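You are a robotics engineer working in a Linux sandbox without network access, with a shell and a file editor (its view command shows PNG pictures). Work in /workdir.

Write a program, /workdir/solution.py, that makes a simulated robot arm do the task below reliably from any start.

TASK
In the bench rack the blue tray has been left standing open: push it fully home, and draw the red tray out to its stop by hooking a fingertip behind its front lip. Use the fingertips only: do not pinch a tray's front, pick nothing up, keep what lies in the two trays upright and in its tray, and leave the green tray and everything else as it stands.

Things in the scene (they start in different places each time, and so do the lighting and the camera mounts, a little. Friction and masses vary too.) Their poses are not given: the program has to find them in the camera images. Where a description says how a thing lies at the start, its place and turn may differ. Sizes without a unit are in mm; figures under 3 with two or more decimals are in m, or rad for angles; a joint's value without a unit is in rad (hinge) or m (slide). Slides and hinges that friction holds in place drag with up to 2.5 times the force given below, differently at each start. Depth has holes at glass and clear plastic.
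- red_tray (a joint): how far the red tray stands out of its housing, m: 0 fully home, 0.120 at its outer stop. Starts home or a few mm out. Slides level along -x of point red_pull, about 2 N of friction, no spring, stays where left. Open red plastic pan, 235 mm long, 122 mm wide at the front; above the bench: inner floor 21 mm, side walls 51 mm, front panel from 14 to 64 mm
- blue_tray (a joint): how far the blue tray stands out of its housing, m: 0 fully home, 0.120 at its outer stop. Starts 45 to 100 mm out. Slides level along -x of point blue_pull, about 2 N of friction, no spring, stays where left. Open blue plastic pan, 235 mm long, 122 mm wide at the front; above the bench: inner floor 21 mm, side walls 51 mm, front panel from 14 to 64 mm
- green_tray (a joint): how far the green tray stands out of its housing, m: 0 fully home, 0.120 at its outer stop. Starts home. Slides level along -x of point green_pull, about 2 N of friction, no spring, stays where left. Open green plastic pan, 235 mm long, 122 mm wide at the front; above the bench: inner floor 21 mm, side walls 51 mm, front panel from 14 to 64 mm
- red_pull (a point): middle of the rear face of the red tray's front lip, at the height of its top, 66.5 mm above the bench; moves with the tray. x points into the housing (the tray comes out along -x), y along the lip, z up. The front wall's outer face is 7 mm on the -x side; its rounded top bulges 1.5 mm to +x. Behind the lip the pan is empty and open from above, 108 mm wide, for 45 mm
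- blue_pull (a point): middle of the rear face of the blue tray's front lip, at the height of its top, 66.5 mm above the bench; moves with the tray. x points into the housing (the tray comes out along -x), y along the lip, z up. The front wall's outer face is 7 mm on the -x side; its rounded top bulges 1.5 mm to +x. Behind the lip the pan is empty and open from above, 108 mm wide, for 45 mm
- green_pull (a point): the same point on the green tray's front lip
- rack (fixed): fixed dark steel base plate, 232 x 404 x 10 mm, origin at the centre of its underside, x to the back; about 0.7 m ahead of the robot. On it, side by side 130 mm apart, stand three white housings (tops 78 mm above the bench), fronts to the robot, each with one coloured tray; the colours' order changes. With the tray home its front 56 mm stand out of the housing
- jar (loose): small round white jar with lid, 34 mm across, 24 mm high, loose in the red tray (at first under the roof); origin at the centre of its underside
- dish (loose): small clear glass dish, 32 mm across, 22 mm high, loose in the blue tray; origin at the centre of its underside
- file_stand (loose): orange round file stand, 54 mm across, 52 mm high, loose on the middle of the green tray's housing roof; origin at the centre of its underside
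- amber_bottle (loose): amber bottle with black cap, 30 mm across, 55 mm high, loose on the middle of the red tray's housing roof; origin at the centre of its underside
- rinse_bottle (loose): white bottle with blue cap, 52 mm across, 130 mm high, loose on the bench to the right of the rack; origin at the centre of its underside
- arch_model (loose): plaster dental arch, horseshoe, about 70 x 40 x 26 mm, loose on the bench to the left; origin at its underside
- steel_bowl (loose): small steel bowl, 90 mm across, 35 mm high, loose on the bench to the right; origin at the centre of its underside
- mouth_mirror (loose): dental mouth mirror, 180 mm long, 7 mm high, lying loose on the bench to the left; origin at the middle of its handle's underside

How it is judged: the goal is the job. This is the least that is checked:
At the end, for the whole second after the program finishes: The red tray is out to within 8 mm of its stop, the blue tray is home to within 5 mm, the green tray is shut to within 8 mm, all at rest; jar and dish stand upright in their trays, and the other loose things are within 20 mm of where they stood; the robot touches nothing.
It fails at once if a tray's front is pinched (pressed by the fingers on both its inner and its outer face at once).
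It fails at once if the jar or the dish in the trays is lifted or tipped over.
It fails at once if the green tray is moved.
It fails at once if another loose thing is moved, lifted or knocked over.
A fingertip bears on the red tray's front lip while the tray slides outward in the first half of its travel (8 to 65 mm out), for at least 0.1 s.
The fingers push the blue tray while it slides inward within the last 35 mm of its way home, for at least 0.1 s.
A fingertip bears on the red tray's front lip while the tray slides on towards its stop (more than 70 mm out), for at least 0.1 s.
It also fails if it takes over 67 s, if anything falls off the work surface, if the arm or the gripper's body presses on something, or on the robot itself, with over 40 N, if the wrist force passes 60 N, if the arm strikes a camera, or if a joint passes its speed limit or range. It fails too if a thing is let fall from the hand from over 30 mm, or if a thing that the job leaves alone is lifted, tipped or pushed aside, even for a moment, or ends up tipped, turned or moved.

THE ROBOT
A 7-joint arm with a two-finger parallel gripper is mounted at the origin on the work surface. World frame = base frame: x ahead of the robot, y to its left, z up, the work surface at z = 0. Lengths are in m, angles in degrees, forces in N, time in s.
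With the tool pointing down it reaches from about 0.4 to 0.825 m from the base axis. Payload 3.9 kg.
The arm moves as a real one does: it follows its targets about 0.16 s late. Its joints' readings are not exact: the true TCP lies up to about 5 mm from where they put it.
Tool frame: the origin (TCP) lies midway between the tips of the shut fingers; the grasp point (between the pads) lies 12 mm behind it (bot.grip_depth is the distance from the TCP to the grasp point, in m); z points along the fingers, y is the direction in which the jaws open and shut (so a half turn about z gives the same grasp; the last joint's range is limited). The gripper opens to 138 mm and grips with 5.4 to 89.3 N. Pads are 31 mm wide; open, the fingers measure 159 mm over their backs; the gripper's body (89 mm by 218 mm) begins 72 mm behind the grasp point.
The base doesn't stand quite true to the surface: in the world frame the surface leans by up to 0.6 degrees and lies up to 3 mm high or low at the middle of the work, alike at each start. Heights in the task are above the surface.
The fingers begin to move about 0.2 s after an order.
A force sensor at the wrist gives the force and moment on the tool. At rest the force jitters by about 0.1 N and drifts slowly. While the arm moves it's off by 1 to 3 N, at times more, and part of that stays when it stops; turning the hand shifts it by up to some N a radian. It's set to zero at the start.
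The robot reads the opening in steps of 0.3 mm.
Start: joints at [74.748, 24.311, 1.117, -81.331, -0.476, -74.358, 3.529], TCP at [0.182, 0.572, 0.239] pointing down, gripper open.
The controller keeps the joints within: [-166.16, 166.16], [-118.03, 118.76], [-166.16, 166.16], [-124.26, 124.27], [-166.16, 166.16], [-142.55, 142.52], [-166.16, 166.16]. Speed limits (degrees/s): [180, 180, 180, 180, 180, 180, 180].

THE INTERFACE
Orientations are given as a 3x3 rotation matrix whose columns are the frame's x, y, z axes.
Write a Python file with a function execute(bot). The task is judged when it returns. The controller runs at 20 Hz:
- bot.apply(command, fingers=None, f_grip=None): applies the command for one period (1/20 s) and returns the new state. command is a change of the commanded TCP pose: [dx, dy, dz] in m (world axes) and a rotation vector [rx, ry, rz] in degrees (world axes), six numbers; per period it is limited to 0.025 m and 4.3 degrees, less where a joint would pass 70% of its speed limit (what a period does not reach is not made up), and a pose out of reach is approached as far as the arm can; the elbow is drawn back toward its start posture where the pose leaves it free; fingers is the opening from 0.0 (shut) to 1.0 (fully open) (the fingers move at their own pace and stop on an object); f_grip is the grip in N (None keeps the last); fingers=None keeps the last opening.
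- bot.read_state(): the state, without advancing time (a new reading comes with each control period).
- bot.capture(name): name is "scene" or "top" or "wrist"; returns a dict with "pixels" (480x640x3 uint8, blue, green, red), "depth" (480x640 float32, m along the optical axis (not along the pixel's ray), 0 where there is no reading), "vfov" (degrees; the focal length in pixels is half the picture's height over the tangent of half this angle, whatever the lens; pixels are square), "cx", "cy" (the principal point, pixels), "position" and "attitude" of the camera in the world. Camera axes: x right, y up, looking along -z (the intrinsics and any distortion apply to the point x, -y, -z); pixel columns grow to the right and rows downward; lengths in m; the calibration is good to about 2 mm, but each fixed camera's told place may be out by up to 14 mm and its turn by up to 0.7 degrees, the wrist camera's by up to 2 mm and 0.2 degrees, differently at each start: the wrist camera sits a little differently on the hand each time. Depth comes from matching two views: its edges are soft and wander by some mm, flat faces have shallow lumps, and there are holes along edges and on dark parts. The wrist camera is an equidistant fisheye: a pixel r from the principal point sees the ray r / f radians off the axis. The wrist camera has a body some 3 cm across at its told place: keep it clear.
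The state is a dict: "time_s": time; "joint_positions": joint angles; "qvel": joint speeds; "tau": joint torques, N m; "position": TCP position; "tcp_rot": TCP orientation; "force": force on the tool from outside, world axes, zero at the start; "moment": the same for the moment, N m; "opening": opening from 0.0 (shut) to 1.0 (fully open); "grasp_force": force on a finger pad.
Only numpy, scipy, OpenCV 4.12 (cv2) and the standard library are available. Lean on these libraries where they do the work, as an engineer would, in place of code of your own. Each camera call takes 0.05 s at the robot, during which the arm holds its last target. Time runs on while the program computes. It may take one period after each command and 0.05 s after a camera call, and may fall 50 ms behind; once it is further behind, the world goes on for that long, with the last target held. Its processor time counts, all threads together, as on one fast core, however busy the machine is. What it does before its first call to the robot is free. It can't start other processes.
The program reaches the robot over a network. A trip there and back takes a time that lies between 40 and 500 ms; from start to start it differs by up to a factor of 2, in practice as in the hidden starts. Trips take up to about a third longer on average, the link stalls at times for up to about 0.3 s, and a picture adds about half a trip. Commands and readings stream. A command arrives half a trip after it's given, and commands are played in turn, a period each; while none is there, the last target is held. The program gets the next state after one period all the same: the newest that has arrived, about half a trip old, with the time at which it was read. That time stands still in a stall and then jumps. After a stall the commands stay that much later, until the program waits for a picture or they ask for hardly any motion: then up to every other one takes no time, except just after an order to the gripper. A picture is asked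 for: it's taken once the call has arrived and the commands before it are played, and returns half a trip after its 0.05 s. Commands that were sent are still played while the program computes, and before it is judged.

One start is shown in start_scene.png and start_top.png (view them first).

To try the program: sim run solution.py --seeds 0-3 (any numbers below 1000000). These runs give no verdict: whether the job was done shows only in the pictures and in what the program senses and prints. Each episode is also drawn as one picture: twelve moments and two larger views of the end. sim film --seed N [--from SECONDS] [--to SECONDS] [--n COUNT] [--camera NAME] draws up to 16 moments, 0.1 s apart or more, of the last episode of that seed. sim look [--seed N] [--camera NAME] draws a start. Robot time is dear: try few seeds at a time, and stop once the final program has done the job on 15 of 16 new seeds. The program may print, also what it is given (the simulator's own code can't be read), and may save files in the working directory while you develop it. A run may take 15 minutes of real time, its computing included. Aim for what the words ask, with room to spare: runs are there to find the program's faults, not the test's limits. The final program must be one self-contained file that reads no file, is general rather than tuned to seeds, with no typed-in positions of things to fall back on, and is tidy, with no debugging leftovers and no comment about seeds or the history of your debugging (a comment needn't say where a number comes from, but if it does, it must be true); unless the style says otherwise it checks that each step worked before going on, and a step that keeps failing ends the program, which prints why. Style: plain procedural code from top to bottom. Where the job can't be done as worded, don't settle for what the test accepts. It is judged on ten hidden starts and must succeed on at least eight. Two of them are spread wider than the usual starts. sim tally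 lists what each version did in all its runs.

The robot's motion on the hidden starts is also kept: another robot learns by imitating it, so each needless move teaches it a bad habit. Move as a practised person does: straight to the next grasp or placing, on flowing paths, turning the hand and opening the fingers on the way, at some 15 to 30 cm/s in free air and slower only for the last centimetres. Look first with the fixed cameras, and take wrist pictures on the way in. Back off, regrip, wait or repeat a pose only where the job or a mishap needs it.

View /workdir/start_scene.png

View /workdir/start_top.png

```bash
cd /workdir; ls -la; sim --help; sim run --help; sim look --help; sim film --help; nproc; python3 -c "import matplotlib; print(1)"
```

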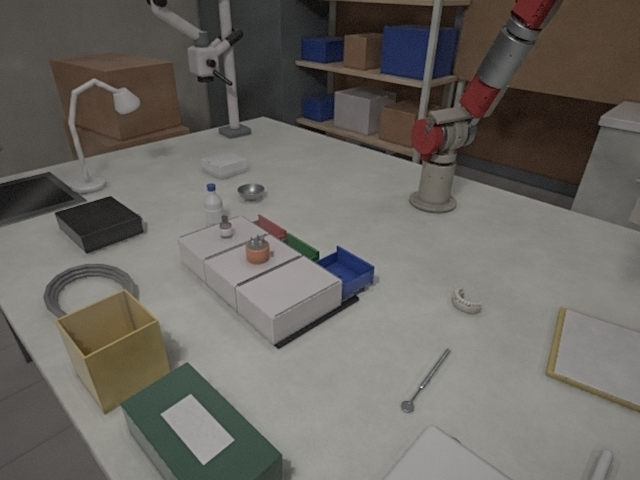

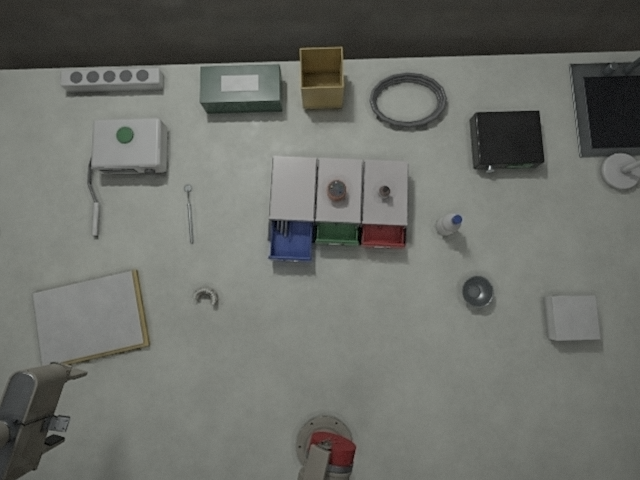

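```text
total 748
drwxr-xr-x  3 agent agent   4096 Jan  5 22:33 .
drwxr-xr-x 23 root  root    4096 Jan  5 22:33 ..
drwxr-xr-x  2 agent agent   4096 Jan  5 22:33 pics
-rw-r--r--  1 agent agent 389613 Jan  1  1970 start_scene.png
-rw-r--r--  1 agent agent 356780 Jan  1  1970 start_top.png
usage: sim [-h] {run,look,film,tally} ...

positional arguments:
  {run,look,film,tally}

options:
  -h, --help            show this help message and exit
usage: sim run [-h] [--seeds SEEDS] [--film] program

positional arguments:
  program

options:
  -h, --help     show this help message and exit
  --seeds SEEDS
  --film
usage: sim look [-h] [--seed SEED] [--camera CAMERA]

options:
  -h, --help       show this help message and exit
  --seed SEED
  --camera CAMERA
usage: sim film [-h] [--seed SEED] [--from START] [--to STOP] [--n N]
                [--camera CAMERA]

options:
  -h, --help       show this help message and exit
  --seed SEED
  --from START
  --to STOP
  --n N
  --camera CAMERA
4
Traceback (most recent call last):
  File "<string>", line 1, in <module>
    import matplotlib; print(1)
    ^^^^^^^^^^^^^^^^^
ModuleNotFoundError: No module named 'matplotlib'
```

```bash
cd /workdir; for s in 1 2 3; do sim look --seed $s --camera top; done; sim look --seed 1 --camera wrist; sim look --seed 1; ls pics; sim tally
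```

```text
picture: /workdir/pics/look_1.png
picture: /workdir/pics/look_2.png
picture: /workdir/pics/look_3.png
picture: /workdir/pics/look_4.png
picture: /workdir/pics/look_5.png
look_1.png
look_2.png
look_3.png
look_4.png
look_5.png
no runs yet
```

```bash
cd /workdir; python3 -c "
import cv2,numpy as np
a=[cv2.imread(f'pics/look_{i}.png') for i in range(1,6)]
print([x.shape for x in a])
cv2.imwrite('m.png',np.vstack([np.hstack(a[:2]),np.hstack(a[2:4])]))"
```

View /workdir/m.png

```text
[(480, 640, 3), (480, 640, 3), (480, 640, 3), (480, 640, 3), (480, 640, 3)]
```

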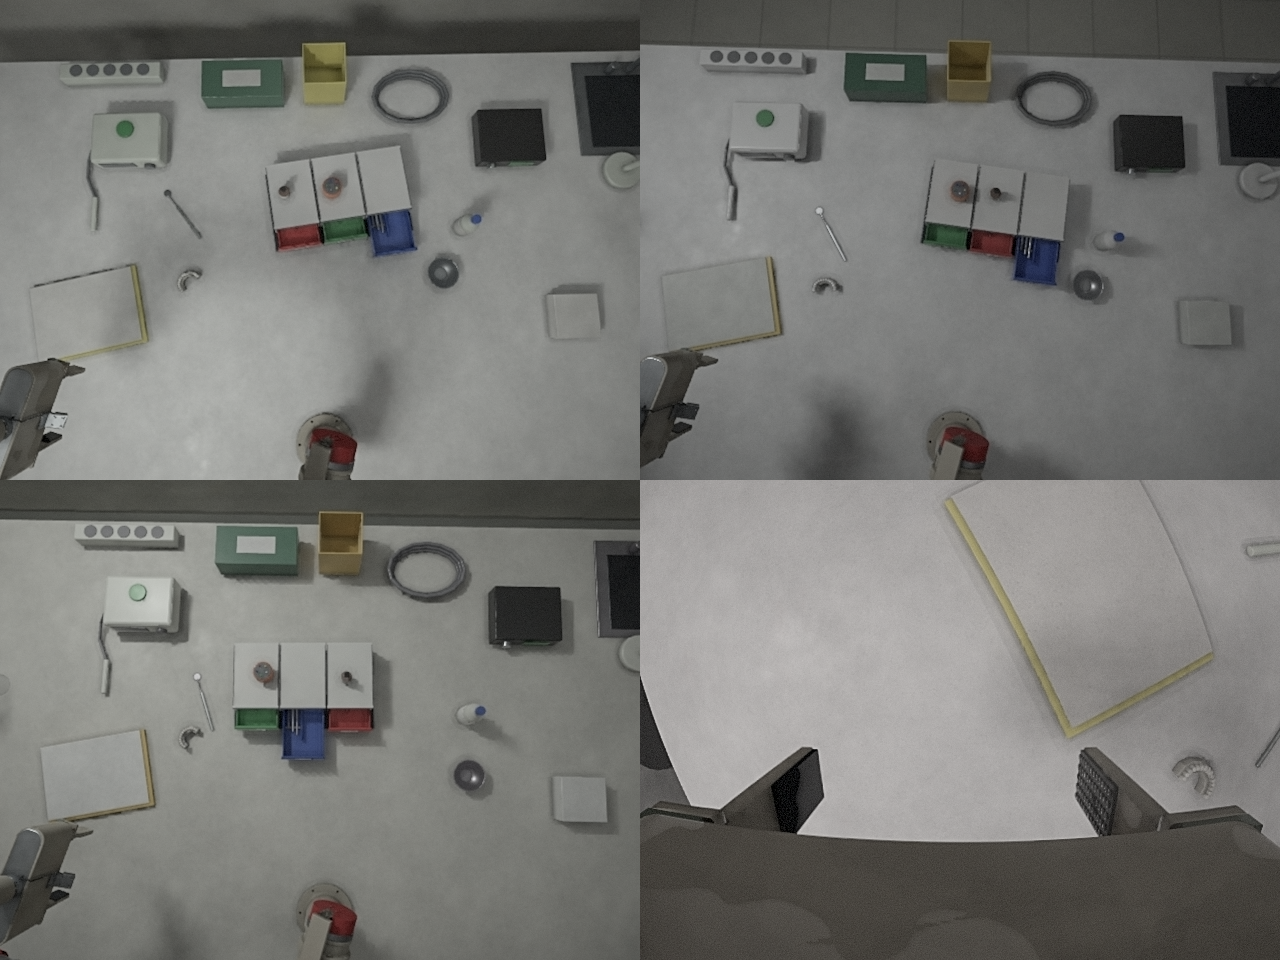

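```bash
cd /workdir; mkdir -p d; cat > probe.py <<'E'
import numpy as np, pickle, time
def execute(bot):
    s=bot.read_state()
    o={'s':s}
    for n in ('top','scene','wrist'): o[n]=bot.capture(n)
    print(s, bot.grip_depth)
    for n in ('top','scene','wrist'): print(n,{k:v for k,v in o[n].items() if k not in('pixels','depth')})
    pickle.dump(o,open('d/p_%d.pkl'%int(o['top']['pixels'].sum()%100000),'wb'))
    print(int(o['top']['pixels'].sum()%100000), bot.read_state()['time_s'])
E
sim run probe.py --seeds 0-5
```

```text
seed 0: ran (1.93 s)
  peaks (forces smoothed over 0.04 s; joint_speed as a share of its limit): {'wrist_N': 0.72, 'joint_speed': 0.01}
  printed:
    {'time_s': 0.0, 'joint_positions': array([ 74.82798962,  24.85264943,   1.50327275, -81.36968915,
            -0.29272517, -74.18970733,   3.52939857]), 'qvel': array([-0.13318336, -0.44915677, -0.07645466,  0.84676118, -0.13819218,
            0.02058962, -0.0237187 ]), 'tau': array([-7.57685077e-01, -2.82495832e+01, -1.07854583e+00,  1.96567370e+01,
           -9.82236078e-01, -1.72202270e-01,  1.51951089e-02]), 'position': array([0.17671576, 0.57447353, 0.23221487]), 'tcp_rot': array([[ 0.29658534,  0.95497597, -0.00761762],
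           [ 0.9549776 , -0.29662887, -0.00539455],
           [-0.00741127, -0.00567471, -0.99995643]]), 'force': array([0., 0., 0.]), 'moment': array([-0.00258834, -0.00167424, -0.00389328]), 'grasp_force': 0.0, 'opening': 0.9994185201337404} 0.0115
    top {'vfov': 59.00727321259214, 'cx': 319.8773615986831, 'cy': 236.1192602457605, 'position': array([ 0.4162085 , -0.01145727,  1.20657084]), 'attitude': array([[-0.01301564,  0.99155394, -0.12904025],
           [-0.99989025, -0.01381976, -0.00533813],
           [-0.00707635,  0.12895661,  0.99162499]])}
    scene {'vfov': 58.93970446904542, 'cx': 320.0380255135668, 'cy': 242.16428919203062, 'position': array([1.18215711, 0.60171714, 0.63836198]), 'attitude': array([[-0.68777172, -0.38576635,  0.61494259],
           [ 0.72563741, -0.38927124,  0.5673784 ],
           [ 0.02050396,  0.83645216,  0.54765625]])}
    wrist {'vfov': 65.70646984690485, 'cx': 325.0613948843282, 'cy': 240.87384750294902, 'position': array([0.20771253, 0.64248741, 0.41104981]), 'attitude': array([[ 0.9548384 ,  0.28554367,  0.08214896],
           [-0.29704753,  0.92371596,  0.24189169],
           [-0.00681167, -0.25536962,  0.96681951]])}
    23479 0.5833
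seed 1: ran (1.87 s)
  peaks (forces smoothed over 0.04 s; joint_speed as a share of its limit): {'wrist_N': 0.72, 'joint_speed': 0.01}
  printed:
    {'time_s': 0.0, 'joint_positions': array([ 74.82931091,  24.85386033,   1.50143009, -81.37100435,
            -0.29235192, -74.18621243,   3.52678693]), 'qvel': array([-0.11766676, -0.40975016,  0.12598955,  0.93855663, -0.12487263,
           -0.05995366,  0.00668115]), 'tau': array([-7.56860274e-01, -2.82434459e+01, -1.07559539e+00,  1.96640428e+01,
           -9.76769032e-01, -1.69845110e-01,  1.50990149e-02]), 'position': array([0.17671905, 0.57448117, 0.23219405]), 'tcp_rot': array([[ 0.29654958,  0.95498716, -0.00760723],
           [ 0.95498883, -0.29659296, -0.00537998],
           [-0.00739407, -0.00566939, -0.99995659]]), 'force': array([0., 0., 0.]), 'moment': array([ 0.00384192, -0.00879015,  0.00260065]), 'grasp_force': 0.0, 'opening': 0.9994185201337404} 0.0115
    top {'vfov': 59.00727321259214, 'cx': 319.8773615986831, 'cy': 236.1192602457605, 'position': array([0.38880897, 0.00201185, 1.22139259]), 'attitude': array([[-0.01972816,  0.99013066, -0.13875182],
           [-0.99965805, -0.02191677, -0.01426321],
           [-0.01716343,  0.13842299,  0.99022447]])}
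    scene {'vfov': 58.93970446904542, 'cx': 320.0380255135668, 'cy': 242.16428919203062, 'position': array([1.18840925, 0.58302528, 0.59216771]), 'attitude': array([[-0.6707375 , -0.38924922,  0.63134479],
           [ 0.74154625, -0.36897625,  0.56032641],
           [ 0.01484462,  0.8440033 ,  0.53613251]])}
    wrist {'vfov': 65.70646984690485, 'cx': 325.0613948843282, 'cy': 240.87384750294902, 'position': array([0.20769189, 0.64245124, 0.41108487]), 'attitude': array([[ 0.95484581,  0.28552294,  0.08213488],
           [-0.29702393,  0.92372206,  0.24189738],
           [-0.00680255, -0.25537073,  0.96681928]])}
    67901 0.525
seed 2: ran (2.02 s)
  peaks (forces smoothed over 0.04 s; joint_speed as a share of its limit): {'wrist_N': 0.72, 'joint_speed': 0.01}
  printed:
    {'time_s': 0.0, 'joint_positions': array([ 74.83108937,  24.85390555,   1.50227989, -81.36981236,
            -0.29378945, -74.1851524 ,   3.5276675 ]), 'qvel': array([ 0.03907214, -0.36741366,  0.07501319,  0.76940385, -0.13797153,
           -0.11409574, -0.02611904]), 'tau': array([-7.57795797e-01, -2.82490793e+01, -1.08476810e+00,  1.96566701e+01,
           -9.80554694e-01, -1.71785739e-01,  8.55662726e-03]), 'position': array([0.17670567, 0.57450355, 0.23220201]), 'tcp_rot': array([[ 0.2965156 ,  0.95499793, -0.00758041],
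           [ 0.95499969, -0.29655859, -0.00534701],
           [-0.00735442, -0.00565382, -0.99995697]]), 'force': array([0., 0., 0.]), 'moment': array([ 0.00096758,  0.0050479 , -0.00274928]), 'grasp_force': 0.0, 'opening': 0.9994185201337404} 0.0115
    top {'vfov': 59.00727321259214, 'cx': 319.8773615986831, 'cy': 236.1192602457605, 'position': array([0.40725219, 0.01502187, 1.23574826]), 'attitude': array([[ 0.01319606,  0.99041791, -0.13747082],
           [-0.99977855,  0.01532284,  0.014424  ],
           [ 0.01639223,  0.13725004,  0.99040079]])}
    scene {'vfov': 58.93970446904542, 'cx': 320.0380255135668, 'cy': 242.16428919203062, 'position': array([1.1989008 , 0.61450454, 0.61630471]), 'attitude': array([[-0.68613799, -0.39807824,  0.60889111],
           [ 0.72738866, -0.3627925 ,  0.58248377],
           [-0.01097299,  0.84256472,  0.53848331]])}
    wrist {'vfov': 65.70646984690485, 'cx': 325.0613948843282, 'cy': 240.87384750294902, 'position': array([0.20771329, 0.64249658, 0.41112024]), 'attitude': array([[ 0.95484325,  0.28554006,  0.082105  ],
           [-0.29703196,  0.9237529 ,  0.24176971],
           [-0.0068098 , -0.25523999,  0.96685375]])}
    85520 0.6667
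seed 3: ran (2.02 s)
  peaks (forces smoothed over 0.04 s; joint_speed as a share of its limit): {'wrist_N': 0.72, 'joint_speed': 0.01}
  printed:
    {'time_s': 0.0, 'joint_positions': array([ 74.82980787,  24.85366781,   1.50096019, -81.36996252,
            -0.2905736 , -74.18690864,   3.52808414]), 'qvel': array([-0.01631567, -0.34647165, -0.00951651,  0.79410954, -0.18937959,
           -0.20505982, -0.03995657]), 'tau': array([-7.51564817e-01, -2.82464584e+01, -1.08156388e+00,  1.96510652e+01,
           -9.80714253e-01, -1.68223485e-01,  1.63798998e-02]), 'position': array([0.17670925, 0.57448699, 0.23220227]), 'tcp_rot': array([[ 0.29657825,  0.95497807, -0.00763057],
           [ 0.95497999, -0.29662171, -0.00536471],
           [-0.00738658, -0.00569599, -0.9999565 ]]), 'force': array([0., 0., 0.]), 'moment': array([-0.00255697, -0.00355465, -0.00543567]), 'grasp_force': 0.0, 'opening': 0.9994185201337404} 0.0115
    top {'vfov': 59.00727321259214, 'cx': 319.8773615986831, 'cy': 236.1192602457605, 'position': array([ 0.41935099, -0.00127128,  1.23483424]), 'attitude': array([[ 0.02360978,  0.99431775, -0.10380172],
           [-0.99965372,  0.02227379, -0.01401112],
           [-0.01161945,  0.10409658,  0.99449932]])}
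    scene {'vfov': 58.93970446904542, 'cx': 320.0380255135668, 'cy': 242.16428919203062, 'position': array([1.20072779, 0.60085554, 0.61804472]), 'attitude': array([[-0.68466552, -0.39541222,  0.61227632],
           [ 0.72884814, -0.36719792,  0.57788067],
           [-0.00367449,  0.84191144,  0.53960322]])}
    wrist {'vfov': 65.70646984690485, 'cx': 325.0613948843282, 'cy': 240.87384750294902, 'position': array([0.20770829, 0.64245596, 0.4110596 ]), 'attitude': array([[ 0.95483746,  0.28554287,  0.08216262],
           [-0.29705072,  0.92369734,  0.24195885],
           [-0.00680377, -0.25543784,  0.96680154]])}
    49939 0.6583
seed 4: ran (1.99 s)
  peaks (forces smoothed over 0.04 s; joint_speed as a share of its limit): {'wrist_N': 0.72, 'joint_speed': 0.01}
  printed:
    {'time_s': 0.0, 'joint_positions': array([ 74.8296223 ,  24.85391596,   1.50190678, -81.36890306,
            -0.2920763 , -74.18699871,   3.52521686]), 'qvel': array([-0.05775291, -0.45233155, -0.03729039,  0.87178641, -0.14868328,
           -0.16175249, -0.04023169]), 'tau': array([-7.55593313e-01, -2.82540462e+01, -1.08380665e+00,  1.96577956e+01,
           -9.83506196e-01, -1.63706083e-01,  7.06986233e-03]), 'position': array([0.17671318, 0.5744959 , 0.23220723]), 'tcp_rot': array([[ 0.29651258,  0.95499863, -0.00760979],
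           [ 0.95500049, -0.29655585, -0.00535672],
           [-0.00737239, -0.00567902, -0.9999567 ]]), 'force': array([0., 0., 0.]), 'moment': array([ 0.01009631, -0.00725159,  0.01084229]), 'grasp_force': 0.0, 'opening': 0.9994185201337404} 0.0115
    top {'vfov': 59.00727321259214, 'cx': 319.8773615986831, 'cy': 236.1192602457605, 'position': array([ 0.3915056 , -0.01225115,  1.22116568]), 'attitude': array([[ 0.00663807,  0.99004352, -0.140605  ],
           [-0.99969675,  0.00323582, -0.024412  ],
           [-0.02371397,  0.14072441,  0.98976476]])}
    scene {'vfov': 58.93970446904542, 'cx': 320.0380255135668, 'cy': 242.16428919203062, 'position': array([1.1974446 , 0.62345862, 0.62472304]), 'attitude': array([[-0.67136328, -0.38533409,  0.63307897],
           [ 0.74112699, -0.35074237,  0.5724601 ],
           [ 0.00145923,  0.85352061,  0.52105705]])}
    wrist {'vfov': 65.70646984690485, 'cx': 325.0613948843282, 'cy': 240.87384750294902, 'position': array([0.20770732, 0.64247016, 0.41107987]), 'attitude': array([[ 0.9548398 ,  0.28554158,  0.08213989],
           [-0.29704323,  0.92371623,  0.24189593],
           [-0.00680261, -0.25537096,  0.96681922]])}
    54053 0.6417
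seed 5: ran (2.11 s)
  peaks (forces smoothed over 0.04 s; joint_speed as a share of its limit): {'wrist_N': 0.72, 'joint_speed': 0.01}
  printed:
    {'time_s': 0.0, 'joint_positions': array([ 74.82990741,  24.85251493,   1.50156322, -81.37197747,
            -0.2918253 , -74.18865893,   3.52481667]), 'qvel': array([-0.07911894, -0.4992702 ,  0.04369068,  0.84510705, -0.14260777,
           -0.27432595, -0.10175271]), 'tau': array([-7.53033452e-01, -2.82555369e+01, -1.07818170e+00,  1.96482402e+01,
           -9.84613690e-01, -1.73309933e-01,  1.76996562e-02]), 'position': array([0.17670353, 0.57446244, 0.23220124]), 'tcp_rot': array([[ 0.29650668,  0.95500034, -0.00762474],
           [ 0.95500187, -0.29655037, -0.00541304],
           [-0.00743057, -0.00567664, -0.99995628]]), 'force': array([0., 0., 0.]), 'moment': array([-0.00085325,  0.00228389,  0.0036611 ]), 'grasp_force': 0.0, 'opening': 0.9994185201337404} 0.0115
    top {'vfov': 59.00727321259214, 'cx': 319.8773615986831, 'cy': 236.1192602457605, 'position': array([0.40291566, 0.01132786, 1.21138509]), 'attitude': array([[-0.02150802,  0.99176113, -0.12628245],
           [-0.99973143, -0.02024464,  0.0112795 ],
           [ 0.00863003,  0.12649113,  0.9919302 ]])}
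    scene {'vfov': 58.93970446904542, 'cx': 320.0380255135668, 'cy': 242.16428919203062, 'position': array([1.19230551, 0.59471536, 0.62084778]), 'attitude': array([[-0.70600074, -0.3596186 ,  0.61011263],
           [ 0.70773468, -0.38984893,  0.58917692],
           [ 0.02597278,  0.84775721,  0.52974818]])}
    wrist {'vfov': 65.70646984690485, 'cx': 325.0613948843282, 'cy': 240.87384750294902, 'position': array([0.20771471, 0.64247235, 0.41103942]), 'attitude': array([[ 0.95483791,  0.2855406 ,  0.08216524],
           [-0.29704914,  0.92370016,  0.24195005],
           [-0.00680948, -0.2554302 ,  0.96680352]])}
    57567 0.75
6 run
```

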